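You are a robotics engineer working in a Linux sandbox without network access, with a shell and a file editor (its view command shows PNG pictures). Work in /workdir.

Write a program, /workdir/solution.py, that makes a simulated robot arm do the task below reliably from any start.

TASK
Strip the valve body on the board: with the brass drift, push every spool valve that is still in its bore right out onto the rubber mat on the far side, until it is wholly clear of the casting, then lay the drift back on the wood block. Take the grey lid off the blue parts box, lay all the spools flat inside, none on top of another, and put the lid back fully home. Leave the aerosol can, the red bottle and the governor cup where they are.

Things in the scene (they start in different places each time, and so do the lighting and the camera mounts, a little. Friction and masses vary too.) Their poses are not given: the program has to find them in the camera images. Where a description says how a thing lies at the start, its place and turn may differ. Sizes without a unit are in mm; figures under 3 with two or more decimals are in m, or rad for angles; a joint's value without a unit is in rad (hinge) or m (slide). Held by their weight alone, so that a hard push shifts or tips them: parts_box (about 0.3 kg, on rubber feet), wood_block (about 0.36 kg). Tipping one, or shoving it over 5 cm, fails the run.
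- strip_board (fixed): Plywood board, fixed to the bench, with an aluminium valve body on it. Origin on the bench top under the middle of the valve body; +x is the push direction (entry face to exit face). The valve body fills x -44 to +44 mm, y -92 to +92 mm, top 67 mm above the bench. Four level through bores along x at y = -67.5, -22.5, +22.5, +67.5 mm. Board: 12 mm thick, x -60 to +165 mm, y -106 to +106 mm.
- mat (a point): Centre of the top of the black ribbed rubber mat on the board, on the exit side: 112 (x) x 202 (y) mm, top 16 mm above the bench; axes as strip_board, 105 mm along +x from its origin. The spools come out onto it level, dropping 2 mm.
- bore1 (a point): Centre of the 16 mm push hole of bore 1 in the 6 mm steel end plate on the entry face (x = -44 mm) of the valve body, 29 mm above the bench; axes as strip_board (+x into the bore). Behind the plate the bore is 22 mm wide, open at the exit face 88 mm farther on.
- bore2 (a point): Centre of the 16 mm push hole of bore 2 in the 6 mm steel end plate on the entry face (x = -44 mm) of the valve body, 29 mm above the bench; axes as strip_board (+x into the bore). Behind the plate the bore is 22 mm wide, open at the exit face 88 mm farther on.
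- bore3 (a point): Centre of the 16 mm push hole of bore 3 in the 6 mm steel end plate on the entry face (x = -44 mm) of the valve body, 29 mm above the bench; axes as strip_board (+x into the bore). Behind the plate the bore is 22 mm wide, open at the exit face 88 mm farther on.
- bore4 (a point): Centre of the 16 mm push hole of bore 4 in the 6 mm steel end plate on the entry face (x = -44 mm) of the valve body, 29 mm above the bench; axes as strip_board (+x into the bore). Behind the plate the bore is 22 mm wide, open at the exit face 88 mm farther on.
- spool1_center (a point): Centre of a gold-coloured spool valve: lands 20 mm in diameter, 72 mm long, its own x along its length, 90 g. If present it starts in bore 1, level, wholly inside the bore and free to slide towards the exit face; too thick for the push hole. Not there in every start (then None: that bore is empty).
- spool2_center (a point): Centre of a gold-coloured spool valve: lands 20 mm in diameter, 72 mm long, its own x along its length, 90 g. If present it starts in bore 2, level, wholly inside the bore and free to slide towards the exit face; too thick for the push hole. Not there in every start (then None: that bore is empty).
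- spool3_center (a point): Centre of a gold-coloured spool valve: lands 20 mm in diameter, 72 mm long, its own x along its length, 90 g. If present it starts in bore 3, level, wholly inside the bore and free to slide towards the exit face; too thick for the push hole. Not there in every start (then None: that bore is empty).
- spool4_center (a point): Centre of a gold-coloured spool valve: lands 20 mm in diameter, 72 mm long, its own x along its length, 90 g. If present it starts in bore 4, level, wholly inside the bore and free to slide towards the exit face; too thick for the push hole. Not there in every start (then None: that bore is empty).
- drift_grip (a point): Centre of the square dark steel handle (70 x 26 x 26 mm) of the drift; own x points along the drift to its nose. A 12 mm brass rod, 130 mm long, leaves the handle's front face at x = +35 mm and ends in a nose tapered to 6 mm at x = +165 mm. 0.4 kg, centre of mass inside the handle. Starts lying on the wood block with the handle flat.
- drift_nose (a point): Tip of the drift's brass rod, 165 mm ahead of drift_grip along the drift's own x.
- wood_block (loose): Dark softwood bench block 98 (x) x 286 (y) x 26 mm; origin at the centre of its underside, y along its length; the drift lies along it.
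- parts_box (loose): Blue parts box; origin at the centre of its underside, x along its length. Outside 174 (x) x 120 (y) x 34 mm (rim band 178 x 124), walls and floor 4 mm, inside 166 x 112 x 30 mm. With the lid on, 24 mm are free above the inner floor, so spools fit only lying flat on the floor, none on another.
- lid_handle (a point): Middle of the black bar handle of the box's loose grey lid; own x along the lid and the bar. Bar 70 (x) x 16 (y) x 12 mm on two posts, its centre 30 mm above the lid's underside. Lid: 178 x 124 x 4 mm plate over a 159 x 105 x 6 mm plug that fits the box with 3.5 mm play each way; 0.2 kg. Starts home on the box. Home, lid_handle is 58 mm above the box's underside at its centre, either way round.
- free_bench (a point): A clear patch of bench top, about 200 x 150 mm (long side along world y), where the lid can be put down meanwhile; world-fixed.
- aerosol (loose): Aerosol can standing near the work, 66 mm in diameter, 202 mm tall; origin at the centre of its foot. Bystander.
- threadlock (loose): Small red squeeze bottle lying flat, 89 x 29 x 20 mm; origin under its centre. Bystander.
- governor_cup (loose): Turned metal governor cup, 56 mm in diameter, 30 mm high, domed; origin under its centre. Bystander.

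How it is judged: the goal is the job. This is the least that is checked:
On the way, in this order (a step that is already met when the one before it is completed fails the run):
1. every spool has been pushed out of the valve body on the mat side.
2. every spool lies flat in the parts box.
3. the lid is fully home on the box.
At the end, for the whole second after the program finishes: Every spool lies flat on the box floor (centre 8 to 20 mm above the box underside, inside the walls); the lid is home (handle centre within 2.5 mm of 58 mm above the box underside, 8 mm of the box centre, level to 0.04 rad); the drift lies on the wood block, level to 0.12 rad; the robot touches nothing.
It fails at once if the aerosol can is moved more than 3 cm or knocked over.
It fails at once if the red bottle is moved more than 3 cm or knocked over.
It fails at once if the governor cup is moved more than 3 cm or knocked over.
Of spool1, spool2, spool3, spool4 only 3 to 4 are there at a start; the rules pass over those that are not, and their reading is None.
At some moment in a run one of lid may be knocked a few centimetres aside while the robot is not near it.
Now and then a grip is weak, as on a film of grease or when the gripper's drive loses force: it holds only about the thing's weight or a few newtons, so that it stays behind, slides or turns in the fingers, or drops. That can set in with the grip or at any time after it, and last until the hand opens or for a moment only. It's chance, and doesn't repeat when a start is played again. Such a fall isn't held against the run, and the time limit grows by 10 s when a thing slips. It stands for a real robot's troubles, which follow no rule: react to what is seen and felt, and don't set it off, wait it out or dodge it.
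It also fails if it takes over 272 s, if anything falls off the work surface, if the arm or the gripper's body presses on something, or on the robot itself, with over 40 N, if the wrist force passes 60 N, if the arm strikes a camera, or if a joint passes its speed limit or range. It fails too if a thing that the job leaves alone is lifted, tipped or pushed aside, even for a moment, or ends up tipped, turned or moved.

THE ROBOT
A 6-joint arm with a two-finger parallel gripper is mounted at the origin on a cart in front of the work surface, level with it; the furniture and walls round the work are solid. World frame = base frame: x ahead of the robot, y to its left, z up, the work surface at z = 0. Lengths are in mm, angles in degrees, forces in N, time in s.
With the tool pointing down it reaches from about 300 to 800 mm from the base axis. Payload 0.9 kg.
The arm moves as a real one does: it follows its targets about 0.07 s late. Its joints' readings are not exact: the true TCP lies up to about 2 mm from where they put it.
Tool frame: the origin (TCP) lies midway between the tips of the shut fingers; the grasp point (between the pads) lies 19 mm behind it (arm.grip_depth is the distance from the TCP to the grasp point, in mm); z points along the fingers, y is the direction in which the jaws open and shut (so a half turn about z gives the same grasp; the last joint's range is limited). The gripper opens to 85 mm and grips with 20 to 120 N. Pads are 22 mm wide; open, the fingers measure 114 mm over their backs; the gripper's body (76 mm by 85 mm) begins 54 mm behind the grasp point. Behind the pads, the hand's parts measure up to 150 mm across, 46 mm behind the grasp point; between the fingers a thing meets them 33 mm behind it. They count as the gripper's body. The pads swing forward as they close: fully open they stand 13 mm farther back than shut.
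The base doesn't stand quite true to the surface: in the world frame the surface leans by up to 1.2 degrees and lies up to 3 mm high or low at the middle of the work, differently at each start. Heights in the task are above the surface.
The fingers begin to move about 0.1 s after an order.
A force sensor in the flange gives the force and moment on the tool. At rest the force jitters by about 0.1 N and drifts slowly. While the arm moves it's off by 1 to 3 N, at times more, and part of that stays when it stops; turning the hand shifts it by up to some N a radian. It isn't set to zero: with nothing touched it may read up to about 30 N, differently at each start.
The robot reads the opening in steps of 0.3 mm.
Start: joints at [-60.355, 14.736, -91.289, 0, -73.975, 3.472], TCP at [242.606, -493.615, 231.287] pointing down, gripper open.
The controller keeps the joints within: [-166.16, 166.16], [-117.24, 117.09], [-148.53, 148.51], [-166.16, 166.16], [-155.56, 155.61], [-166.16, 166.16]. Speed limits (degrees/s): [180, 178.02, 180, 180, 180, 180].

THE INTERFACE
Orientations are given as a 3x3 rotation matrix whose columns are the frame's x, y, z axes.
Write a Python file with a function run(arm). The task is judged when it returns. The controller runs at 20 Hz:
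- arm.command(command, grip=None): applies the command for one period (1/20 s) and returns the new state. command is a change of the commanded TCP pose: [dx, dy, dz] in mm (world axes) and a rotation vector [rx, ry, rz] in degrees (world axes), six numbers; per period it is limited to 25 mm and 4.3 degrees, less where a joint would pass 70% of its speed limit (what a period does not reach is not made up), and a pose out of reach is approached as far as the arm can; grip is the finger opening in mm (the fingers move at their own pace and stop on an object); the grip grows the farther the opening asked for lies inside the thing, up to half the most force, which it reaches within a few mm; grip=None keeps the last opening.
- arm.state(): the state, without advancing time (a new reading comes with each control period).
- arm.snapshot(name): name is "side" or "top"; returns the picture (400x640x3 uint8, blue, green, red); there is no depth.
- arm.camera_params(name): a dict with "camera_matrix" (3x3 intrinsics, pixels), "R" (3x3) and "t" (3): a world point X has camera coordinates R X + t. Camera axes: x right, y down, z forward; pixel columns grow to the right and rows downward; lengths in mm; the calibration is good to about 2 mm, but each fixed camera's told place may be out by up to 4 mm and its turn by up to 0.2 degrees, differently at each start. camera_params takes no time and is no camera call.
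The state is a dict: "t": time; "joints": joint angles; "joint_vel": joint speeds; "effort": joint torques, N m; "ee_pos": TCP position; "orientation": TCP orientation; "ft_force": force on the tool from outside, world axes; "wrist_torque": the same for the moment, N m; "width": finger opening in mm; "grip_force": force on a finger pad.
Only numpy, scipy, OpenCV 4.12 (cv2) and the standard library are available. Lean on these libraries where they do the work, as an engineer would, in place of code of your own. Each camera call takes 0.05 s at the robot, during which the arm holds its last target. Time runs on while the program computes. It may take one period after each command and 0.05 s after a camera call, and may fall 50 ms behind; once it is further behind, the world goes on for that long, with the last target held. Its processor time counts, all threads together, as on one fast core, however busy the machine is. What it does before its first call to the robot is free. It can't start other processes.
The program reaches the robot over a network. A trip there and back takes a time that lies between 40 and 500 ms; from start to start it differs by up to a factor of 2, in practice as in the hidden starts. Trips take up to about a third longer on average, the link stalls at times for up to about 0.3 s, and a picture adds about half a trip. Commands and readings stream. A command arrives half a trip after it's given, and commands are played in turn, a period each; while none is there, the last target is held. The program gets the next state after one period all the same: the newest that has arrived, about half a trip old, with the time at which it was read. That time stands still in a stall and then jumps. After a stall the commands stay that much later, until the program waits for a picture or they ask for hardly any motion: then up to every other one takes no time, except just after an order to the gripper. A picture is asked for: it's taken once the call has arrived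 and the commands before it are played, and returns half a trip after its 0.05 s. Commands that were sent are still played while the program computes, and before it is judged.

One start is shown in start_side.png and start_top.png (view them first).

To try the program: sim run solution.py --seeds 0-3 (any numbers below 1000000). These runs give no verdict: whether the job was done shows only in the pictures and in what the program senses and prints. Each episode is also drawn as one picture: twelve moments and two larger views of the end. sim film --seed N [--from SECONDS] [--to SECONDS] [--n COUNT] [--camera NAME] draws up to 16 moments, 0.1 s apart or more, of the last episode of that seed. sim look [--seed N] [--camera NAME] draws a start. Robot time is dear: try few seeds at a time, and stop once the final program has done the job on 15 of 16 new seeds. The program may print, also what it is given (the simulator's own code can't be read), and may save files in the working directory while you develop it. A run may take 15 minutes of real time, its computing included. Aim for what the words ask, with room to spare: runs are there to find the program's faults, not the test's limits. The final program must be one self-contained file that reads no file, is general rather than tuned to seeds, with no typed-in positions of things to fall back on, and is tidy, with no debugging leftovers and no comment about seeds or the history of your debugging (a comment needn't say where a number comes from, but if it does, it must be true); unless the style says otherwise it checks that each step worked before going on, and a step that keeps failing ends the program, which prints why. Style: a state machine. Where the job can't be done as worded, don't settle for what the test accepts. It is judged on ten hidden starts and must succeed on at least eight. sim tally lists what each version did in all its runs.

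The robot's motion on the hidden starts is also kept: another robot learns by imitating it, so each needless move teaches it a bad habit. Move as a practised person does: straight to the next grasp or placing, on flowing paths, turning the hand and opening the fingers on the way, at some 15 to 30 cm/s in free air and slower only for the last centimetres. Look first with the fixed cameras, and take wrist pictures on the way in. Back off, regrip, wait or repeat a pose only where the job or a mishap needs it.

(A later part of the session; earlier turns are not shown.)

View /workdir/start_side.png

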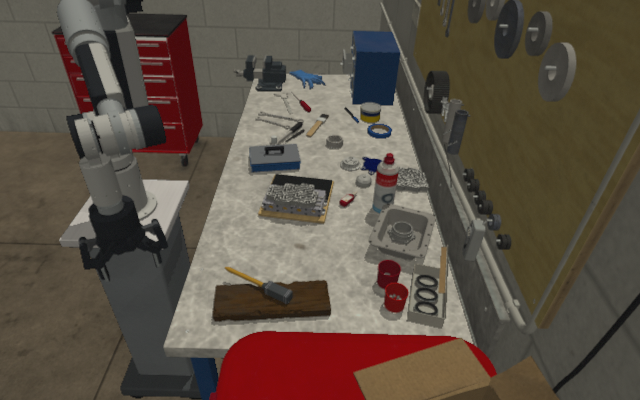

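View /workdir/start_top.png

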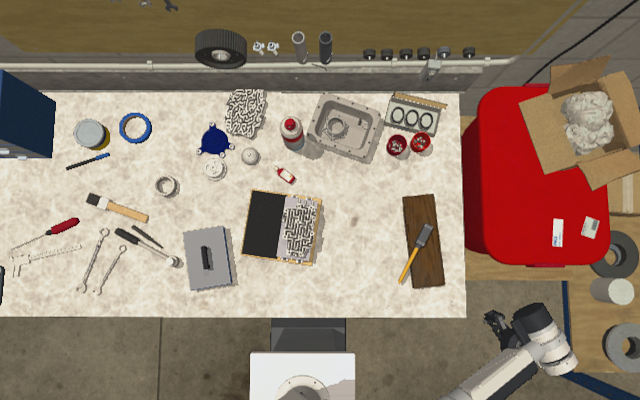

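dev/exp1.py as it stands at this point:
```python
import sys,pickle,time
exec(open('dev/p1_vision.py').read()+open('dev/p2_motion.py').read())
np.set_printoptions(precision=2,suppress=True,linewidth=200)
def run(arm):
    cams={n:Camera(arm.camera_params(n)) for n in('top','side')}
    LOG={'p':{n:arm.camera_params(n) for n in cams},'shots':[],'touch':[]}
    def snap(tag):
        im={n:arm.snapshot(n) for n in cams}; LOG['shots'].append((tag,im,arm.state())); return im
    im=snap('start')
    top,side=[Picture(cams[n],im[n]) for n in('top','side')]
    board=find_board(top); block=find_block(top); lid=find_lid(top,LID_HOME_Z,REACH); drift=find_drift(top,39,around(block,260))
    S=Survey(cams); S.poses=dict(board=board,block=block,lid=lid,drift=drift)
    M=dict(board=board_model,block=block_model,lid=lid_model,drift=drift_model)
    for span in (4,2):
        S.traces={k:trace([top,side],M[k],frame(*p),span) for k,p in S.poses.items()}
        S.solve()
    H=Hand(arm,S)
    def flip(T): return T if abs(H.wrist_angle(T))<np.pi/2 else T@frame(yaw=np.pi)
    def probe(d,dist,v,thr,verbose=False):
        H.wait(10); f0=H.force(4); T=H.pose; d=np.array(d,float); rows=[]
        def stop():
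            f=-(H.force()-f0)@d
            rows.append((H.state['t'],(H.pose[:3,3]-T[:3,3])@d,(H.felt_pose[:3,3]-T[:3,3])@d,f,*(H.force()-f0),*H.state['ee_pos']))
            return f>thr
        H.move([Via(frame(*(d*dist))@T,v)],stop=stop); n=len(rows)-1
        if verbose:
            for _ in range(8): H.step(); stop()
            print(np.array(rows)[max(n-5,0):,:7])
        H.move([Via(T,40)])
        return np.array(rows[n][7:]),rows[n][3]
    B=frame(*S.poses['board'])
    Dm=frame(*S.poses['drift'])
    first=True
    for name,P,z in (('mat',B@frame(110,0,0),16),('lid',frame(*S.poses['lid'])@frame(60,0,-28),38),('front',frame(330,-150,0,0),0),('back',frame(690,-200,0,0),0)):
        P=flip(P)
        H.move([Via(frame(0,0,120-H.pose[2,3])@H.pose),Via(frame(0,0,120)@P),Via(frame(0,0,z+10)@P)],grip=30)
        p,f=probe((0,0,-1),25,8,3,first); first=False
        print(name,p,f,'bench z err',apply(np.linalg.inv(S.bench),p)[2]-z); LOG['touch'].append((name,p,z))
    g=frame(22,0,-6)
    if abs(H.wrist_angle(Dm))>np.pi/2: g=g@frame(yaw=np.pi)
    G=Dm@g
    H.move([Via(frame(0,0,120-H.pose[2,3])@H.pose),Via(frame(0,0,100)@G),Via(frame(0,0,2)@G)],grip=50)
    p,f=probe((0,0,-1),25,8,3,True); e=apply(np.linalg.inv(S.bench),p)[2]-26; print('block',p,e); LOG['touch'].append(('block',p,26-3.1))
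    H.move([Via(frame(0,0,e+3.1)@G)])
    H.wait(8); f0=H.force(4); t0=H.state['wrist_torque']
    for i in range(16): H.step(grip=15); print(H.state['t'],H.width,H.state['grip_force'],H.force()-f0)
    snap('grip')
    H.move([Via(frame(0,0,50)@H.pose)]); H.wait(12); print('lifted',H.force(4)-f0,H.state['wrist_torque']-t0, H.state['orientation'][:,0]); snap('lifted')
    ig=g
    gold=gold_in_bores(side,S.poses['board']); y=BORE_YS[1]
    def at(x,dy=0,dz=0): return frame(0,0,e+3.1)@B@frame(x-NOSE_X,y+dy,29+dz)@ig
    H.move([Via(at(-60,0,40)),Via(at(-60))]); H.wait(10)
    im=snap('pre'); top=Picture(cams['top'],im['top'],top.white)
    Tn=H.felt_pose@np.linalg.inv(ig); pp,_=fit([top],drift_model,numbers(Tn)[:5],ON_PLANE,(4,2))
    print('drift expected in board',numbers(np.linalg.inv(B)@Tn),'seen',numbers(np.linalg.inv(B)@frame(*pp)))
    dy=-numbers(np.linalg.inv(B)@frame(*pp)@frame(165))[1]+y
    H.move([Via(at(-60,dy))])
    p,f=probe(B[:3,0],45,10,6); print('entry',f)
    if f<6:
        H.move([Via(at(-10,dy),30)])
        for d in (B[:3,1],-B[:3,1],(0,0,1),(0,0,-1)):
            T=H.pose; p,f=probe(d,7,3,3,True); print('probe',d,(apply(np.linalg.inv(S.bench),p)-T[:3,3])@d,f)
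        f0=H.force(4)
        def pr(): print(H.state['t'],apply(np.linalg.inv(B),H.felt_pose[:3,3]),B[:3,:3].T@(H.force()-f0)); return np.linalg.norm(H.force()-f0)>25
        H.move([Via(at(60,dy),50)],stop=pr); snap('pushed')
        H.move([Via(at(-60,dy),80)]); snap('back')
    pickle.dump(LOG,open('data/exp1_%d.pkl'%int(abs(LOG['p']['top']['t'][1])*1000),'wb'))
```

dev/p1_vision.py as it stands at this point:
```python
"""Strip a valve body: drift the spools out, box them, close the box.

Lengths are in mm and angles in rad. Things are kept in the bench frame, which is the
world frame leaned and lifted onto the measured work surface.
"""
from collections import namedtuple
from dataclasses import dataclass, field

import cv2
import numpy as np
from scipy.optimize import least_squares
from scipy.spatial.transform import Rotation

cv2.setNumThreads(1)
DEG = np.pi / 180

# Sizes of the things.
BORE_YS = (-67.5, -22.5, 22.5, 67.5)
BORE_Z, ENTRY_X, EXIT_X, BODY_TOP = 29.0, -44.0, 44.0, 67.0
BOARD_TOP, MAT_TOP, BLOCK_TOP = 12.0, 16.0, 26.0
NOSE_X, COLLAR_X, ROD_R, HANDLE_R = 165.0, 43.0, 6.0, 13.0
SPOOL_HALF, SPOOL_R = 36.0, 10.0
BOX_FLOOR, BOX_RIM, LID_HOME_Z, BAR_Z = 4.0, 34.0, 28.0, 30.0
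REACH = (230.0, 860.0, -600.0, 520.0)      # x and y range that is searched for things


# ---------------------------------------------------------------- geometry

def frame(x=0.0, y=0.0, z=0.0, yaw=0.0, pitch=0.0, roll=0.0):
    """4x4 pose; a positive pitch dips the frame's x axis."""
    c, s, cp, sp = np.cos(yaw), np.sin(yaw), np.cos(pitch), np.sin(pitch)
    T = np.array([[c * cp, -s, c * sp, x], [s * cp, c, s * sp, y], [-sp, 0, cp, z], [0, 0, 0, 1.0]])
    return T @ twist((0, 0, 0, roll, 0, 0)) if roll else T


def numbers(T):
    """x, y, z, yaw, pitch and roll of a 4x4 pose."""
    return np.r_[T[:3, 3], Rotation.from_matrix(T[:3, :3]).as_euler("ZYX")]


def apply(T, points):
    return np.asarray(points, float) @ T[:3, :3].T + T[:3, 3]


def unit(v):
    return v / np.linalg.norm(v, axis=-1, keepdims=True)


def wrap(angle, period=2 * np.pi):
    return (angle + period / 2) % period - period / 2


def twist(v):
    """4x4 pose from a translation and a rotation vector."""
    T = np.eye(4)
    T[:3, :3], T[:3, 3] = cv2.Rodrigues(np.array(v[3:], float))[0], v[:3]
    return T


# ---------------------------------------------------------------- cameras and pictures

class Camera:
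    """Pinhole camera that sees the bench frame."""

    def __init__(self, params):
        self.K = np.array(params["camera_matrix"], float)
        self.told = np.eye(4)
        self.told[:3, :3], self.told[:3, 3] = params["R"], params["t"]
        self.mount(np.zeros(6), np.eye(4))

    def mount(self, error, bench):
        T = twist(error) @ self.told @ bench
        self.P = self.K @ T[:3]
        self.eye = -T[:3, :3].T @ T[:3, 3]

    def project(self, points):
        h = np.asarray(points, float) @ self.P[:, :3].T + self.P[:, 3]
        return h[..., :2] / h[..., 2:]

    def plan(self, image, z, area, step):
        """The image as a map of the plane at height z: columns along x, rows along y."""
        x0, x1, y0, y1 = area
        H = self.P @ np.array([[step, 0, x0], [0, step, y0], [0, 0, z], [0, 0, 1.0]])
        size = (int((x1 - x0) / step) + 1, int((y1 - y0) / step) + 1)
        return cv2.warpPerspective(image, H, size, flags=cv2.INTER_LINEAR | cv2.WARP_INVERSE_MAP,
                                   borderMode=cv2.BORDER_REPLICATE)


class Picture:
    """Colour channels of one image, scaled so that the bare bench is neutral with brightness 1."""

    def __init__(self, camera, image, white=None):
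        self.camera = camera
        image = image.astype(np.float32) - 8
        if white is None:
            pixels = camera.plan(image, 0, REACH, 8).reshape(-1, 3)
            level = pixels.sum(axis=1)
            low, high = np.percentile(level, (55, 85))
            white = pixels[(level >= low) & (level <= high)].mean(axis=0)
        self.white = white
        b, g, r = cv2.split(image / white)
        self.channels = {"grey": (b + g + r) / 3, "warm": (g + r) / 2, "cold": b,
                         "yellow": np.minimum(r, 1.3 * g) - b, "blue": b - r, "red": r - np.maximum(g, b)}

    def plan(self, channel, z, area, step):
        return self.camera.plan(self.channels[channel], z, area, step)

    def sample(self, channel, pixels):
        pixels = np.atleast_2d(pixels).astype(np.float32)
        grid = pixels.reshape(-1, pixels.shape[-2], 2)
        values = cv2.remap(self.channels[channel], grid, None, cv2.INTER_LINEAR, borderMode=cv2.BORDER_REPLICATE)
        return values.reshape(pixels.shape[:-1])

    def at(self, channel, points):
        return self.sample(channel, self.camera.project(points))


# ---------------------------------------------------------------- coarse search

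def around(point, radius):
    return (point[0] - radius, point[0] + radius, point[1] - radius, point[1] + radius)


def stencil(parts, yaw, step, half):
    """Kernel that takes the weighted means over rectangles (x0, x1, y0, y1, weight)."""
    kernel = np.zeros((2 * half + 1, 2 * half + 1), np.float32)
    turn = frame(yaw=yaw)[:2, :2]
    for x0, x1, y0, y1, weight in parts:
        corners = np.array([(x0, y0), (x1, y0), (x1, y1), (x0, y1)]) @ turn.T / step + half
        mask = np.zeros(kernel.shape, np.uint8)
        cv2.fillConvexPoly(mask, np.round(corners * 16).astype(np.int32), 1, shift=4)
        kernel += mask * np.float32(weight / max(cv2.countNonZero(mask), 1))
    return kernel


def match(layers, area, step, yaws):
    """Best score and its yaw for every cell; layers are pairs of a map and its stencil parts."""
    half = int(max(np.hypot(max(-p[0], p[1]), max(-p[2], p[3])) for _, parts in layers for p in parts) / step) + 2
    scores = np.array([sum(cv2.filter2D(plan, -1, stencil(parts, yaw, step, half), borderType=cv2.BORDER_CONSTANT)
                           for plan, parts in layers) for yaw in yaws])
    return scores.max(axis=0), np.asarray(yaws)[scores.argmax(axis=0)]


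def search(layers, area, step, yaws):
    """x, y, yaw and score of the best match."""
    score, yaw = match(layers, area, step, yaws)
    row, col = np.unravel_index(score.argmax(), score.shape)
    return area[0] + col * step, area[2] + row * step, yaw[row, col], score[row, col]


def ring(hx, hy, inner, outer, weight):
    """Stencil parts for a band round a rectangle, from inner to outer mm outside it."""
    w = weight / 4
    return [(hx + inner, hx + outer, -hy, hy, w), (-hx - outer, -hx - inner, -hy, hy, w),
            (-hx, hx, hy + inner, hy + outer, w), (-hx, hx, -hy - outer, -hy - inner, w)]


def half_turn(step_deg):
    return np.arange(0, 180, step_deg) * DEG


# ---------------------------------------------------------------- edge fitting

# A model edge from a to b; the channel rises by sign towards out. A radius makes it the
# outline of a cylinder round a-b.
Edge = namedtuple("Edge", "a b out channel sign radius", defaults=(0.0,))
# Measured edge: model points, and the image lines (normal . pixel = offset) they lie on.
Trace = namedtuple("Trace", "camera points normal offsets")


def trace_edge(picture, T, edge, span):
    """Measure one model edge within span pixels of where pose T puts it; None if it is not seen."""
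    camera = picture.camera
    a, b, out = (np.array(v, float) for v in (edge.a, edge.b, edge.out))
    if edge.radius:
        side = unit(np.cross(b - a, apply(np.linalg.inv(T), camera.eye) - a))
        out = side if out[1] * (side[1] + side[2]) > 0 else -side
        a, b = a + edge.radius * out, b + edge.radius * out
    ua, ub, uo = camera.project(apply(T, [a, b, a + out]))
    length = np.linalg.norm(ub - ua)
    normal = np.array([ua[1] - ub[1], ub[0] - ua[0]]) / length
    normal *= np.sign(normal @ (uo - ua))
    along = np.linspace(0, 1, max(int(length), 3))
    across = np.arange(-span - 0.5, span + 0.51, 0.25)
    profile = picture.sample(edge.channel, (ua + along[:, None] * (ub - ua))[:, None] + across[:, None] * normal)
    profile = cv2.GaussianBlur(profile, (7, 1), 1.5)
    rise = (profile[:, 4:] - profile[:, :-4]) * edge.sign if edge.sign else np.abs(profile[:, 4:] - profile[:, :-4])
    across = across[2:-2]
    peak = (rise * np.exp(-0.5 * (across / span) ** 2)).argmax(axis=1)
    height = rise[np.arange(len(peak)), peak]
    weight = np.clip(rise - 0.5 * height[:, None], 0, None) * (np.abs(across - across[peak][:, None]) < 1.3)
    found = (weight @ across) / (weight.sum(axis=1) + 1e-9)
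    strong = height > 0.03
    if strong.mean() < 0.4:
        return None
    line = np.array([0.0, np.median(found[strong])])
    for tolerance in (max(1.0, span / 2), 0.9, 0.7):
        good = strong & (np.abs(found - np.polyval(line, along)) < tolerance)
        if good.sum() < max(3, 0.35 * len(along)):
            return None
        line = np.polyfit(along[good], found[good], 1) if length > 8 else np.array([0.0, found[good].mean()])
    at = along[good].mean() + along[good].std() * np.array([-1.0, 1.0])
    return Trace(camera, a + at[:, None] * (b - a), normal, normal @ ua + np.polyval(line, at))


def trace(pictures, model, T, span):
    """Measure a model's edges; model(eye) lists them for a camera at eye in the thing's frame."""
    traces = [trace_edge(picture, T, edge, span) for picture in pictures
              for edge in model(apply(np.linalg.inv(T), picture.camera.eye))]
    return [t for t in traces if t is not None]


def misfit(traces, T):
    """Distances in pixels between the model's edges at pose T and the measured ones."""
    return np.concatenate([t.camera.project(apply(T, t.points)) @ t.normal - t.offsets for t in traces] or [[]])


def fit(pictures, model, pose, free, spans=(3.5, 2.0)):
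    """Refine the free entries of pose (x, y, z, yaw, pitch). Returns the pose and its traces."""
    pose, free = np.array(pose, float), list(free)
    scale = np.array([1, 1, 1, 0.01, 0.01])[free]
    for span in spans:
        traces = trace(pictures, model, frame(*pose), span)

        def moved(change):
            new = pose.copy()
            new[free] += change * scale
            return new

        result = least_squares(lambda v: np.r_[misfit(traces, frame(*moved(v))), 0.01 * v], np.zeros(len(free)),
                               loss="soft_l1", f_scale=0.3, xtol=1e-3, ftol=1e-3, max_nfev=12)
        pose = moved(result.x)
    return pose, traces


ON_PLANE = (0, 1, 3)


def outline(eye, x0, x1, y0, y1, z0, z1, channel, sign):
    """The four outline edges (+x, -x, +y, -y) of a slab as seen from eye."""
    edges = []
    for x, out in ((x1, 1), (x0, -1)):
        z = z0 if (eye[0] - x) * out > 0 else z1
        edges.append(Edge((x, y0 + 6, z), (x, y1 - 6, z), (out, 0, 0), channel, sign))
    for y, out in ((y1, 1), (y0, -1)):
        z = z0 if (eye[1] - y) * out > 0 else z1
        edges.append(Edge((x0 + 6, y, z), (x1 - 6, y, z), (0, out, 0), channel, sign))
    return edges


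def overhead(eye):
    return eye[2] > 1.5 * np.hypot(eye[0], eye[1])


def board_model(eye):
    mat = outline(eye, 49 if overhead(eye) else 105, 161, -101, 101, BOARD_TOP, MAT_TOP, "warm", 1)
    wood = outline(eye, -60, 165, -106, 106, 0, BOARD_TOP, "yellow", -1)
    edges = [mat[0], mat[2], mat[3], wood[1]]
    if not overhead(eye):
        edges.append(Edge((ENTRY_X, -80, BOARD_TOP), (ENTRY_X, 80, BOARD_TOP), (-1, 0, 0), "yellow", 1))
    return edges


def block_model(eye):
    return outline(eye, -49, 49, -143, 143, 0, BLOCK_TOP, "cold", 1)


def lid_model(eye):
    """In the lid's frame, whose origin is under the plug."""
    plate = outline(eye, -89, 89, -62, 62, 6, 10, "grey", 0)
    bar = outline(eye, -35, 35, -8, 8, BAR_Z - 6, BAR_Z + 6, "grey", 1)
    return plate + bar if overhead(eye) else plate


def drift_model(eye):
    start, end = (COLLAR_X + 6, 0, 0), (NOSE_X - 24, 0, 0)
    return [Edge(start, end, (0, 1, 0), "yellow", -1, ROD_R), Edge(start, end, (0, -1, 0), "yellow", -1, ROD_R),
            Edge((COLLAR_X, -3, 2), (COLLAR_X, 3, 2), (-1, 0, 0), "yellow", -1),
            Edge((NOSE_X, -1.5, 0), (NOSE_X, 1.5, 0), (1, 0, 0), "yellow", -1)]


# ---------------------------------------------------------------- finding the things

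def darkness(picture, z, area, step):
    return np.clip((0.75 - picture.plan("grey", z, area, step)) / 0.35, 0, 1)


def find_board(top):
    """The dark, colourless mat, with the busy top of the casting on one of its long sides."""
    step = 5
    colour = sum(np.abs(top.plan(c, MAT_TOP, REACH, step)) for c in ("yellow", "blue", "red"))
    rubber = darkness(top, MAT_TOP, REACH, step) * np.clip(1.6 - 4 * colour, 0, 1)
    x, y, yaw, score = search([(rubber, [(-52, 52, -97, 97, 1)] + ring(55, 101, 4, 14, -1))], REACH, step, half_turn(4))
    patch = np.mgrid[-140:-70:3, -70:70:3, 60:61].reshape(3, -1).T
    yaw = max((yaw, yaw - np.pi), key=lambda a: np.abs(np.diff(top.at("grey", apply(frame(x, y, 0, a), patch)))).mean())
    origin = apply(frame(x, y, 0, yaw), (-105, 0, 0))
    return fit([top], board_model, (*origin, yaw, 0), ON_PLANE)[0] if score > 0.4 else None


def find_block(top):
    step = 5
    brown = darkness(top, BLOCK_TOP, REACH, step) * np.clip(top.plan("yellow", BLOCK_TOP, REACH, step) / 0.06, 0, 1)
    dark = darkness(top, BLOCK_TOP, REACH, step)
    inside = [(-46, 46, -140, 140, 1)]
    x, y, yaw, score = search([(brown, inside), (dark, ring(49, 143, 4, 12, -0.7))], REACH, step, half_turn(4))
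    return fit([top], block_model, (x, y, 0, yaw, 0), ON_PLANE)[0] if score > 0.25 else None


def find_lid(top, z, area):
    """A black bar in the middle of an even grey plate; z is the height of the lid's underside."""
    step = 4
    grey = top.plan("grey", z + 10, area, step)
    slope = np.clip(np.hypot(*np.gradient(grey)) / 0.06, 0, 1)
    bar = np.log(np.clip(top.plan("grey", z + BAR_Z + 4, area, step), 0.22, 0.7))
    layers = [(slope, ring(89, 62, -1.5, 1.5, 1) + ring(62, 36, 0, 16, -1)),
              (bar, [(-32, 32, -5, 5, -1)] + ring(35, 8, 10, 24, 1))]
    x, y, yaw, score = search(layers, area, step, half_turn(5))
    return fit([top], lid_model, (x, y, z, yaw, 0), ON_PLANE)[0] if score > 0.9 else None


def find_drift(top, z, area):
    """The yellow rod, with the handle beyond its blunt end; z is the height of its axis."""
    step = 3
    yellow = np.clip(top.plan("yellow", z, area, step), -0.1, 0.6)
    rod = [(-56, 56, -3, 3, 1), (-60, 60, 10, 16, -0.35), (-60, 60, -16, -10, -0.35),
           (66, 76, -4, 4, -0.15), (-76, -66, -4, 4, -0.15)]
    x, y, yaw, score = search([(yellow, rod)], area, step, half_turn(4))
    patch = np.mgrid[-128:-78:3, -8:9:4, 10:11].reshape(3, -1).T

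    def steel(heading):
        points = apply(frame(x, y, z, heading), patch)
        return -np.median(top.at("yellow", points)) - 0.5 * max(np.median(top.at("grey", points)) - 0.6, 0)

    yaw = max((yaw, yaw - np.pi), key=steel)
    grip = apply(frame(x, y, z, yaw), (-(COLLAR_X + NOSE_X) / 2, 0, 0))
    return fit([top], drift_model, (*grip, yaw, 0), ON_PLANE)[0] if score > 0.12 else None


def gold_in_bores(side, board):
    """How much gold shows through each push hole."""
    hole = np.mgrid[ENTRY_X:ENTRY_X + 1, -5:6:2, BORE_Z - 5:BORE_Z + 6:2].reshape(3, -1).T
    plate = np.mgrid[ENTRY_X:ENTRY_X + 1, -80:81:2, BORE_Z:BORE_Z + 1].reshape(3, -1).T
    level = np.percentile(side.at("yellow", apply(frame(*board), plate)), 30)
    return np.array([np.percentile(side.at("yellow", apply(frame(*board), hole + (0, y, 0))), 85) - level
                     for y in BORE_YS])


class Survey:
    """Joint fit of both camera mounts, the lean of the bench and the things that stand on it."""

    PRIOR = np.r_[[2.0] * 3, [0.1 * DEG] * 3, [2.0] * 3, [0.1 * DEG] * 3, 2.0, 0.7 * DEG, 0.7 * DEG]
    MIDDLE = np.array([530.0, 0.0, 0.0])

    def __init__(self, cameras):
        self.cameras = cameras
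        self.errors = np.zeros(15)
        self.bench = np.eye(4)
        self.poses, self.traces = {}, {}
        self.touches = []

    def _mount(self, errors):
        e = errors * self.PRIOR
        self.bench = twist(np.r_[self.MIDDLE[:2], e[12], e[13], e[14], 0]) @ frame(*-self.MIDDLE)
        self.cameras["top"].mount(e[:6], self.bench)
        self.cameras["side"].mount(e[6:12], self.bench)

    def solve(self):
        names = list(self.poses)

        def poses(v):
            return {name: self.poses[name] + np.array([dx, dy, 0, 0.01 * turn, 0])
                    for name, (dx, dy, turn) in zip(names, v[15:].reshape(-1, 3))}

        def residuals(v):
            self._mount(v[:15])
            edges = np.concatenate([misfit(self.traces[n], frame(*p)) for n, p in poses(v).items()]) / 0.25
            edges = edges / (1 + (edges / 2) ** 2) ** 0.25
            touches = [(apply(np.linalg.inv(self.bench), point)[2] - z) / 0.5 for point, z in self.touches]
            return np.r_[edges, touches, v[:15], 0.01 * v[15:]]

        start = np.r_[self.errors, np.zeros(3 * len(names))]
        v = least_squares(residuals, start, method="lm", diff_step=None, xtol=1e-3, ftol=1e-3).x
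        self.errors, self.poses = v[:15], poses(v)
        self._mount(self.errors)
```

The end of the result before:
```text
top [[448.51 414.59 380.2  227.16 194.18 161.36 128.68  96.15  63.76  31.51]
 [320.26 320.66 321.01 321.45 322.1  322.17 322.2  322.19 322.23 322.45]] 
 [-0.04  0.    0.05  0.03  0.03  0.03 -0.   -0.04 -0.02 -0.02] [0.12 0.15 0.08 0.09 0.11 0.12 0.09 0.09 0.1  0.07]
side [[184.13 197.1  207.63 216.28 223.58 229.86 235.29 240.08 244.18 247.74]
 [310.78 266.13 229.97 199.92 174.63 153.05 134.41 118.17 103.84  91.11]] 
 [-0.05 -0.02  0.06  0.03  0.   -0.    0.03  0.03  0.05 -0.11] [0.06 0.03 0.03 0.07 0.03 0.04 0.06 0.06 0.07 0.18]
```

```bash
cd /workdir; cat > dev/t_prof.py <<'E'
import sys,pickle,time; sys.path.insert(0,'dev')
from p1_vision import *
np.set_printoptions(precision=2,suppress=True,linewidth=200)
M=dict(board=board_model,block=block_model,lid=lid_model,drift=drift_model)
# averaged, top-only-fit rectified views in each thing's frame
acc={}
for i in range(16):
    d=pickle.load(open(f'data/seed{i}.pkl','rb'))
    cams={n:Camera(d[n+'_p']) for n in('top','side')}
    top,side=[Picture(cams[n],d[n]) for n in('top','side')]
    board=find_board(top); block=find_block(top); lid=find_lid(top,LID_HOME_Z,REACH); drift=find_drift(top,39,around(block,260))
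    lid[3]=wrap(lid[3],np.pi)
    S=Survey(cams); S.poses=dict(board=board,block=block,lid=lid,drift=drift)
    for span in (4,2):
        S.traces={k:trace([top,side],M[k],frame(*p),span) for k,p in S.poses.items()}
        S.solve()
    for n,pic in(('top',top),('side',side)):
        for k,z,(x0,x1,y0,y1) in(('board',16,(-90,190,-120,120)),('lid',10,(-140,140,-120,120))):
            g=np.stack(np.meshgrid(np.arange(x0,x1,1/3),np.arange(y0,y1,1/3),[z]),-1)[:,:,0]
            u=cams[n].project(apply(frame(*S.poses[k]),g)).astype(np.float32)
            im=cv2.remap((d[n]/pic.white).astype(np.float32),u,None,cv2.INTER_CUBIC)
            acc[n,k]=acc.get((n,k),0)+im/16
for (n,k),im in acc.items():
    if k=='board':
        for r in((49,161,-101,101),): cv2.rectangle(im,((r[0]+90)*3,(r[2]+120)*3),((r[1]+90)*3,(r[3]+120)*3),(0,1,0))
    else: cv2.rectangle(im,((140-89)*3,(120-62)*3),((140+89)*3,(120+62)*3),(0,1,0))
cv2.imwrite('pics/a.png',(np.vstack([np.hstack([acc[n,k] for n in('top','side')]) for k in('board','lid')])*200).clip(0,255).astype(np.uint8))
E
python3 dev/t_prof.py
```

View /workdir/pics/a.png

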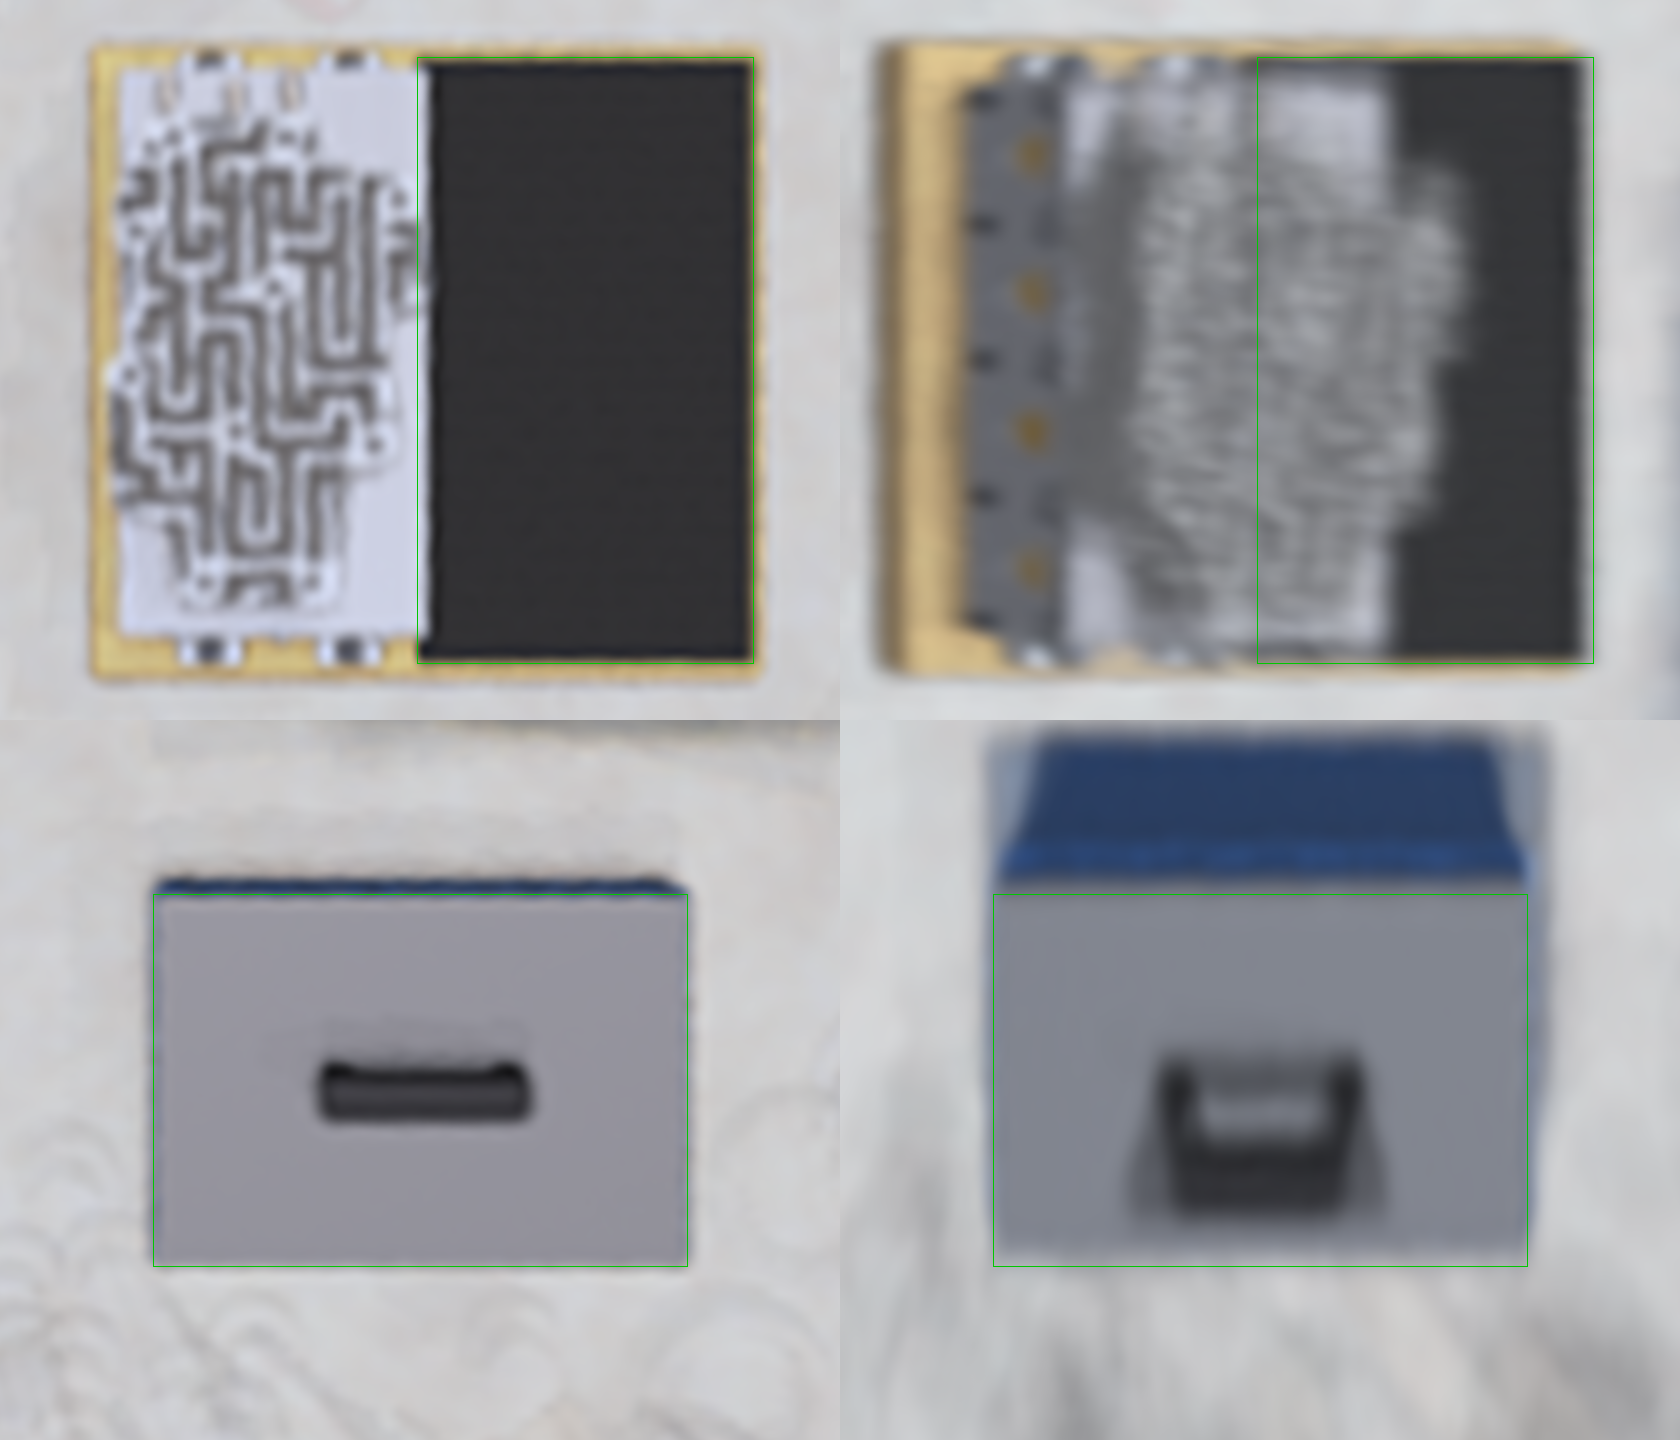

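```bash
cd /workdir; cat > dev/t_bias.py <<'E'
import sys,pickle,time,glob; sys.path.insert(0,'dev')
import p1_vision as V
from p1_vision import *
np.set_printoptions(precision=2,suppress=True,linewidth=200)
M=dict(board=board_model,block=block_model,lid=lid_model,drift=drift_model)
def lin(pic,im,g):
    b,gr,r=cv2.split((np.clip(im.astype(np.float32)-8,0,None)/pic.white)**g)
    pic.channels={"grey": (b + gr + r) / 3, "warm": (gr + r) / 2, "cold": b,"yellow": (r+gr)/2 - b, "blue": b - r}
base=[]
for i in range(16):
    d=pickle.load(open(f'data/seed{i}.pkl','rb'))
    cams={n:Camera(d[n+'_p']) for n in('top','side')}
    top,side=[Picture(cams[n],d[n]) for n in('top','side')]
    board=find_board(top); block=find_block(top); lid=find_lid(top,LID_HOME_Z,REACH); drift=find_drift(top,39,around(block,260))
    lid[3]=wrap(lid[3],np.pi)
    base.append((d,cams,top,side,dict(board=board,block=block,lid=lid,drift=drift)))
for g in (1,1.6,2.2):
    res={};E=[]
    for d,cams,top,side,P in base:
        lin(top,d['top'],g);lin(side,d['side'],g)
        S=Survey(cams); S._mount(S.errors); S.poses=dict(P)
        for span in (4,2):
            S.traces={k:trace([top,side],M[k],frame(*p),span) for k,p in S.poses.items()}
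            S.solve()
        E.append(S.errors)
        for k,p in S.poses.items():
            for n,pic in(('top',top),('side',side)):
                for j,e in enumerate(M[k](apply(np.linalg.inv(frame(*p)),pic.camera.eye))):
                    t=trace_edge(pic,frame(*p),e,2)
                    res.setdefault((k,n),{}).setdefault(j,[]).append(misfit([t],frame(*p)).mean() if t else np.nan)
    print('gamma',g,np.mean(E,0),'\n',np.std(E,0))
    for k,v in res.items(): print('  ',k,np.nanmedian(list(v.values()),1),np.nanstd(list(v.values()),1))
E
python3 dev/t_bias.py
```

```text
gamma 1 [ 1.22 -0.12  0.83  0.11  0.79  0.12 -0.21 -0.29  1.33 -0.27 -0.23 -0.09 -1.4   0.61  0.09] 
 [0.45 0.4  0.61 0.51 0.55 0.62 0.37 0.36 0.53 0.55 0.67 0.41 0.69 0.73 0.75]
   ('board', 'top') [-0.    0.17  0.15 -0.01] [0.06 0.1  0.08 0.08]
   ('board', 'side') [ 0.38  0.03  0.02  0.77 -0.03] [0.13 0.11 0.13 0.26 0.16]
   ('block', 'top') [0.08 0.3  0.15 0.41] [0.13 0.23 0.13 0.18]
   ('block', 'side') [0.97 0.23 0.21 0.1 ] [0.33 0.14 0.13 0.19]
   ('lid', 'top') [-0.56 -0.74 -0.29 -1.03 -0.02  0.01  0.08 -0.04] [0.2  0.35 0.16 0.83 0.2  0.21 0.15 0.45]
   ('lid', 'side') [-0.38 -0.54  0.4   0.48] [0.57 0.32 0.12 0.11]
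   ('drift', 'top') [0.13 0.31 0.15 0.26] [0.15 0.18 0.24 0.13]
   ('drift', 'side') [0.35 0.13 0.2  0.12] [0.24 0.24 0.32 0.1 ]
gamma 1.6 [ 0.92 -0.14  0.22  0.11  0.46  0.17 -0.17 -0.19  1.02 -0.32 -0.23 -0.11 -0.68  0.71  0.17] 
 [0.44 0.38 0.6  0.51 0.56 0.53 0.35 0.38 0.48 0.53 0.66 0.37 0.69 0.73 0.78]
   ('board', 'top') [-0.02  0.14  0.09  0.01] [0.05 0.09 0.07 0.09]
   ('board', 'side') [ 0.35 -0.04 -0.07  1.11 -0.11] [0.12 0.14 0.14 0.4  0.34]
   ('block', 'top') [-0.07  0.12  0.11  0.32] [0.32 0.46 0.17 0.13]
   ('block', 'side') [0.65 0.16 0.13 0.03] [0.3  0.15 0.12 0.24]
   ('lid', 'top') [-0.51 -0.72 -0.24 -1.23 -0.11 -0.13  0.03 -0.15] [0.2  0.34 0.16 0.86 0.2  0.26 0.19 0.61]
   ('lid', 'side') [-0.45 -0.51  0.34  0.58] [0.59 0.33 0.15 0.12]
   ('drift', 'top') [0.15 0.59 0.2  0.31] [0.26 0.29 0.21 0.24]
   ('drift', 'side') [0.92 0.14 0.35 0.17] [0.43 0.36 0.33 0.13]
gamma 2.2 [ 0.59 -0.16 -0.33  0.11  0.09  0.19 -0.12 -0.14  0.65 -0.34 -0.21 -0.1   0.06  0.77  0.26] 
 [0.49 0.36 0.58 0.48 0.6  0.48 0.33 0.42 0.64 0.55 0.64 0.34 0.57 0.79 0.81]
   ('board', 'top') [-0.02  0.08  0.04  0.04] [0.07 0.1  0.1  0.1 ]
   ('board', 'side') [ 0.29 -0.09 -0.08  1.45 -0.4 ] [0.13 0.19 0.16 0.52 0.48]
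   ('block', 'top') [-0.21  0.01  0.08  0.23] [0.53 0.31 0.19 0.12]
   ('block', 'side') [0.39 0.08 0.07 0.  ] [0.4  0.58 0.43 0.27]
   ('lid', 'top') [-0.49 -0.72 -0.22 -1.28 -0.19 -0.25 -0.1  -0.22] [0.23 0.32 0.16 0.89 0.2  0.23 0.18 0.62]
   ('lid', 'side') [-0.48 -0.34  0.32  0.66] [0.61 0.33 0.16 0.15]
   ('drift', 'top') [0.16 0.83 0.41 0.38] [0.36 0.39 0.24 0.33]
   ('drift', 'side') [1.13 0.15 0.38 0.29] [0.53 0.43 0.37 0.25]
```

```bash
cd /workdir; python3 - <<'E'
s=open('dev/p1_vision.py').read()
s=s.replace('''        self.channels = {"grey": (b + g + r) / 3, "warm": (g + r) / 2, "cold": b,
                         "yellow": np.minimum(r, 1.3 * g) - b, "blue": b - r, "red": r - np.maximum(g, b)}''','''        grey = (b + g + r) / 3
        self.channels = {"grey": grey, "yellow": np.minimum(r, 1.3 * g) - b, "blue": b - r, "red": r - np.maximum(g, b),
                         # Squaring undoes the camera's gamma, which would shift edges towards their dark side.
                         "light": grey ** 2, "warm light": ((g + r) / 2) ** 2}''')
s=s.replace('BOARD_TOP, MAT_TOP, "warm", 1)','BOARD_TOP, MAT_TOP, "warm light", 1)')
s=s.replace('''    wood = outline(eye, -60, 165, -106, 106, 0, BOARD_TOP, "yellow", -1)
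    edges = [mat[0], mat[2], mat[3], wood[1]]
    if not overhead(eye):
        edges.append(Edge((ENTRY_X, -80, BOARD_TOP), (ENTRY_X, 80, BOARD_TOP), (-1, 0, 0), "yellow", 1))
    return edges''','''    if overhead(eye):
        front = outline(eye, -60, 165, -106, 106, 0, BOARD_TOP, "yellow", -1)[1]
    else:
        front = Edge((ENTRY_X, -80, BOARD_TOP), (ENTRY_X, 80, BOARD_TOP), (-1, 0, 0), "yellow", 1)
    return [mat[0], mat[2], mat[3], front]''')
s=s.replace('BLOCK_TOP, "cold", 1)','BLOCK_TOP, "light", 1)')
s=s.replace('''6, 10, "grey", 0)''','''6, 10, "light", 0)''').replace('''BAR_Z + 6, "grey", 1)
    return plate + bar if overhead(eye) else plate
''','''BAR_Z + 6, "light", 1)
    return plate + bar if overhead(eye) else plate


def shut_lid_model(eye):
    """The edges of the lid that the box under it leaves crisp."""
    far = 2 if eye[1] < 0 else 3
    bar = outline(eye, -35, 35, -8, 8, BAR_Z - 6, BAR_Z + 6, "light", 1)
    plate = outline(eye, -89, 89, -62, 62, 6, 10, "light", 1)
    return [plate[far], bar[far]] + (bar[:2] if overhead(eye) else plate[:2])
''')
open('dev/p1_vision.py','w').write(s)
E
cat > dev/t_bias.py <<'E'
import sys,pickle,time,glob; sys.path.insert(0,'dev')
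from p1_vision import *
np.set_printoptions(precision=2,suppress=True,linewidth=200)
M=dict(board=board_model,block=block_model,lid=shut_lid_model,drift=drift_model)
def start(p,im,touch=[]):
    cams={n:Camera(p[n]) for n in('top','side')}
    top,side=[Picture(cams[n],im[n]) for n in('top','side')]
    board=find_board(top); block=find_block(top); lid=find_lid(top,LID_HOME_Z,REACH); drift=find_drift(top,39,around(block,260))
    lid[3]=wrap(lid[3],np.pi)
    S=Survey(cams); S.poses=dict(board=board,block=block,lid=lid,drift=drift); S.touches=touch
    for span in (4,2):
        S.traces={k:trace([top,side],M[k],frame(*p),span) for k,p in S.poses.items()}
        S.solve()
    return S,top,side
res={};E=[]
for i in range(16):
    d=pickle.load(open(f'data/seed{i}.pkl','rb'))
    S,top,side=start({n:d[n+'_p'] for n in('top','side')},d)
    E.append(S.errors)
    for k,p in S.poses.items():
        for n,pic in(('top',top),('side',side)):
            for j,e in enumerate(M[k](apply(np.linalg.inv(frame(*p)),pic.camera.eye))):
                t=trace_edge(pic,frame(*p),e,2)
                res.setdefault((k,n),{}).setdefault(j,[]).append(misfit([t],frame(*p)).mean() if t else np.nan)
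print(np.mean(E,0),'\n',np.std(E,0))
for k,v in res.items(): print('  ',k,np.nanmedian(list(v.values()),1),np.nanstd(list(v.values()),1))
for f in glob.glob('data/exp1_*'):
    L=pickle.load(open(f,'rb')); sh={t:(im,s) for t,im,s in L['shots']}
    T=[(p,z-(.4 if n!='block' else 0)) for n,p,z in L['touch']]
    for touch in ([],T[-1:],T):
        S,top,side=start(L['p'],sh['start'][0],touch)
        print(S.errors,np.array([apply(np.linalg.inv(S.bench),p)[2]-z for p,z in T]))
        for tag in('grip','lifted'):
            im,st=sh[tag]; W=np.eye(4); W[:3,:3]=st['orientation']; W[:3,3]=st['ee_pos']; Hd=np.linalg.inv(S.bench)@W@np.diag([1,-1,-1,1.])
            flip=np.cos(numbers(Hd)[3]-S.poses['drift'][3])<0
            if flip: Hd=Hd@frame(yaw=np.pi)
            pics=[Picture(S.cameras[n],im[n],w.white) for n,w in(('top',top),('side',side))]
            pp,tr=fit(pics,drift_model,numbers(Hd@frame(-22,0,6))[:5],range(5))
            r=numbers(np.linalg.inv(Hd)@frame(*pp)); print('   ',tag,r[:3],r[3:]/DEG,'nose',apply(np.linalg.inv(Hd)@frame(*pp),(165,0,0)),len(tr))
E
python3 dev/t_bias.py
```

```text
[ 0.52 -0.09  0.16  0.07  0.23  0.24 -0.11 -0.14  0.56 -0.18 -0.27 -0.13 -0.38  0.55  0.25] 
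 [0.52 0.4  0.54 0.49 0.61 0.52 0.37 0.4  0.65 0.56 0.62 0.36 0.53 0.8  0.77]
   ('board', 'top') [-0.12  0.09 -0.   -0.05] [0.08 0.1  0.07 0.05]
   ('board', 'side') [ 0.2  -0.12 -0.07  0.14] [0.1  0.17 0.16 0.15]
   ('block', 'top') [-0.17  0.04  0.1   0.26] [0.4  0.45 0.16 0.15]
   ('block', 'side') [0.59 0.06 0.18 0.07] [0.46 0.49 0.32 0.18]
   ('lid', 'top') [-0.09  0.11 -0.15 -0.2 ] [0.04 0.05 0.18 0.25]
   ('lid', 'side') [ 0.35 -0.83 -0.81 -0.4 ] [0.12 0.29 0.58 0.38]
   ('drift', 'top') [0.07 0.34 0.25 0.22] [0.22 0.21 0.25 0.15]
   ('drift', 'side') [0.41 0.06 0.23 0.16] [0.28 0.3  0.35 0.23]
[ 0.03  0.44  0.34 -0.57 -0.39 -0.04  0.41  0.24  0.24 -0.7   0.52  0.09 -0.72  0.24  0.9 ] [2.67 2.47 4.62 3.   5.84]
    grip [-22.28   3.52  -0.66] [-0.15 -0.16 -0.02] nose [142.72   3.09  -0.19] 8
    lifted [-21.9   10.12  -8.79] [-3.49 -4.47 -0.07] nose [142.29   0.11   4.08] 8
[-0.28  0.55  1.53 -0.56 -0.97  0.02  0.41  1.25  0.68 -0.66  0.73 -0.25  1.16  0.05  1.22] [-1.   -0.86 -0.28 -0.6   0.52]
    grip [-22.46   2.95   2.96] [-0.57 -0.77 -0.14] nose [142.52   1.3    5.18] 8
    lifted [-22.24   3.87  -1.15] [-1.27 -3.53 -0.19] nose [142.4    0.22   9.  ] 8
[-0.34  0.55  1.54 -0.55 -1.08  0.05  0.41  1.23  0.6  -0.4   0.74 -0.3   0.82 -0.04  1.3 ] [-0.25  0.07  0.04  0.02  0.59]
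    grip [-22.5    2.35   2.89] [-0.48 -0.7  -0.2 ] nose [142.48   0.98   4.89] 8
    lifted [-22.2    5.15  -3.34] [-2.11 -4.51 -0.25] nose [142.17  -0.9    9.63] 8
```

```bash
cd /workdir; python3 - <<'E'
s=open('dev/exp1.py').read()
s=s.replace("lid=lid_model,drift","lid=shut_lid_model,drift").replace("8,3,first)","8,3)").replace("25,8,3,True)","25,8,3)")
s=s.replace(",('back',frame(690,-200,0,0),0)","")
a=s.index("    H.move([Via(frame(0,0,e+3.1)@G)])"); b=s.index("    pickle.dump")
s=s[:a]+'''    S.touches=[(p,26-3.1)]; S.solve(); B=frame(*S.poses['board']); G=frame(*S.poses['drift'])@g
    print('resid',[apply(np.linalg.inv(S.bench),p)[2]-z+(.4 if n!='block' else 0) for n,p,z in LOG['touch']])
    H.move([Via(G)])
    H.wait(12); f0=H.force(4); t0=H.state['wrist_torque']
    H.wait(10,grip=15); snap('grip')
    H.move([Via(frame(0,0,30)@H.pose)]); H.wait(12); print('lifted',H.force(4)-f0,(H.state['wrist_torque']-t0)*1000, H.state['orientation'][:,0]); snap('lifted')
    y=BORE_YS[1]
    def at(x,dy=0,dz=0,yaw=0): return B@frame(x,y+dy,29+dz,yaw)@frame(-NOSE_X)@g
    sg=np.sign(wrap(S.poses['drift'][3]-S.poses['board'][3]))
    H.move([Via(at(-120,0,30,sg*70*DEG))])
    for k in range(3): H.wait(8 if k==0 else 80); snap('cross%d'%k)
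    H.move([Via(at(-100,0,20,sg*35*DEG))]); H.wait(8); snap('oblique')
    H.move([Via(at(-85,0,14))]); H.wait(10)
    im=snap('pre'); top=Picture(cams['top'],im['top'],top.white)
    Tn=H.felt_pose@np.linalg.inv(g); pp,_=fit([top],drift_model,numbers(Tn)[:5],ON_PLANE,(4,2))
    print('drift expected in board',numbers(np.linalg.inv(B)@Tn),'seen',numbers(np.linalg.inv(B)@frame(*pp)))
    dy=-numbers(np.linalg.inv(B)@frame(*pp)@frame(165))[1]+y
    H.move([Via(at(-56,dy))]); H.wait(10); f0=H.force(4)
    def pr():
        rows.append(np.r_[H.state['t'],apply(np.linalg.inv(B)@H.felt_pose@np.linalg.inv(g),(165,0,0))-(0,y+dy,29),B[:3,:3].T@(H.force()-f0)]); return np.linalg.norm(H.force()-f0)>20
    rows=[]
    if H.move([Via(at(-15,dy),25)],stop=pr):
        for a,b in((4,0),(-4,0),(0,0),(0,4),(0,-4),(0,0)): H.move([Via(at(-15,dy+a,b),6)],stop=pr)
    print(np.array(rows)[::3])
    H.move([Via(at(-60,dy),50)]); H.move([Via(at(-120,0,30,sg*70*DEG))]); H.wait(8); snap('cross3')
'''+s[b:].replace('exp1_','exp2_')
open('dev/exp2.py','w').write(s)
E
sed -i 's/return \[plate\[far\], bar\[far\]\] + (bar\[:2\] if overhead(eye) else plate\[:2\])/return [plate[far], bar[far]] + bar[:2] if overhead(eye) else [plate[far]] + bar[:2]/' dev/p1_vision.py
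sim run dev/exp2.py --seeds 0
```

```text
seed 0: ran (43.21 s, 0.67 s of it while the program computed)
  peaks (forces smoothed over 0.04 s; joint_speed as a share of its limit): {'wrist_N': 42.97, 'joint_speed': 0.4}
  printed:
    mat [575.88  55.2   20.16] 6.5619350250572595 bench z err 4.0478865562427835
    lid [567.55 256.36  44.77] 5.872616140728056 bench z err 3.628284081459462
    front [ 330.03 -150.1     1.78] 16.123523517318212 bench z err 2.8185602943890378
    block [ 563.77 -323.94   23.42] 2.79308230305816
    resid [np.float64(-0.051243426197677855), np.float64(0.03652597493113208), np.float64(-0.9133686698726832), np.float64(0.5370022834160331)]
    lifted [ 0.39  0.01 -3.92] [-10.24  16.82  -9.53] [ 0.99 -0.15 -0.  ]
    drift expected in board [-250.36  -22.53   43.94   -0.      0.     -0.  ] seen [-244.65  -20.63   43.94   -0.01    0.      0.  ]
    [[ 38.48 -61.43  -6.71   6.58   0.25   0.12  -0.09]
     [ 38.63 -61.36  -6.83   6.57  -1.16   0.6   -0.56]
     [ 38.78 -58.62  -6.67   5.61   1.48  -1.76  -5.64]
     [ 38.93 -54.86  -6.08   4.4   -6.69   0.03  -3.81]
     [ 39.08 -54.34  -6.12   3.85 -15.42   0.19  -6.55]]
seed 0 drawn, picture: /workdir/pics/film_20_0.png
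1 run
```

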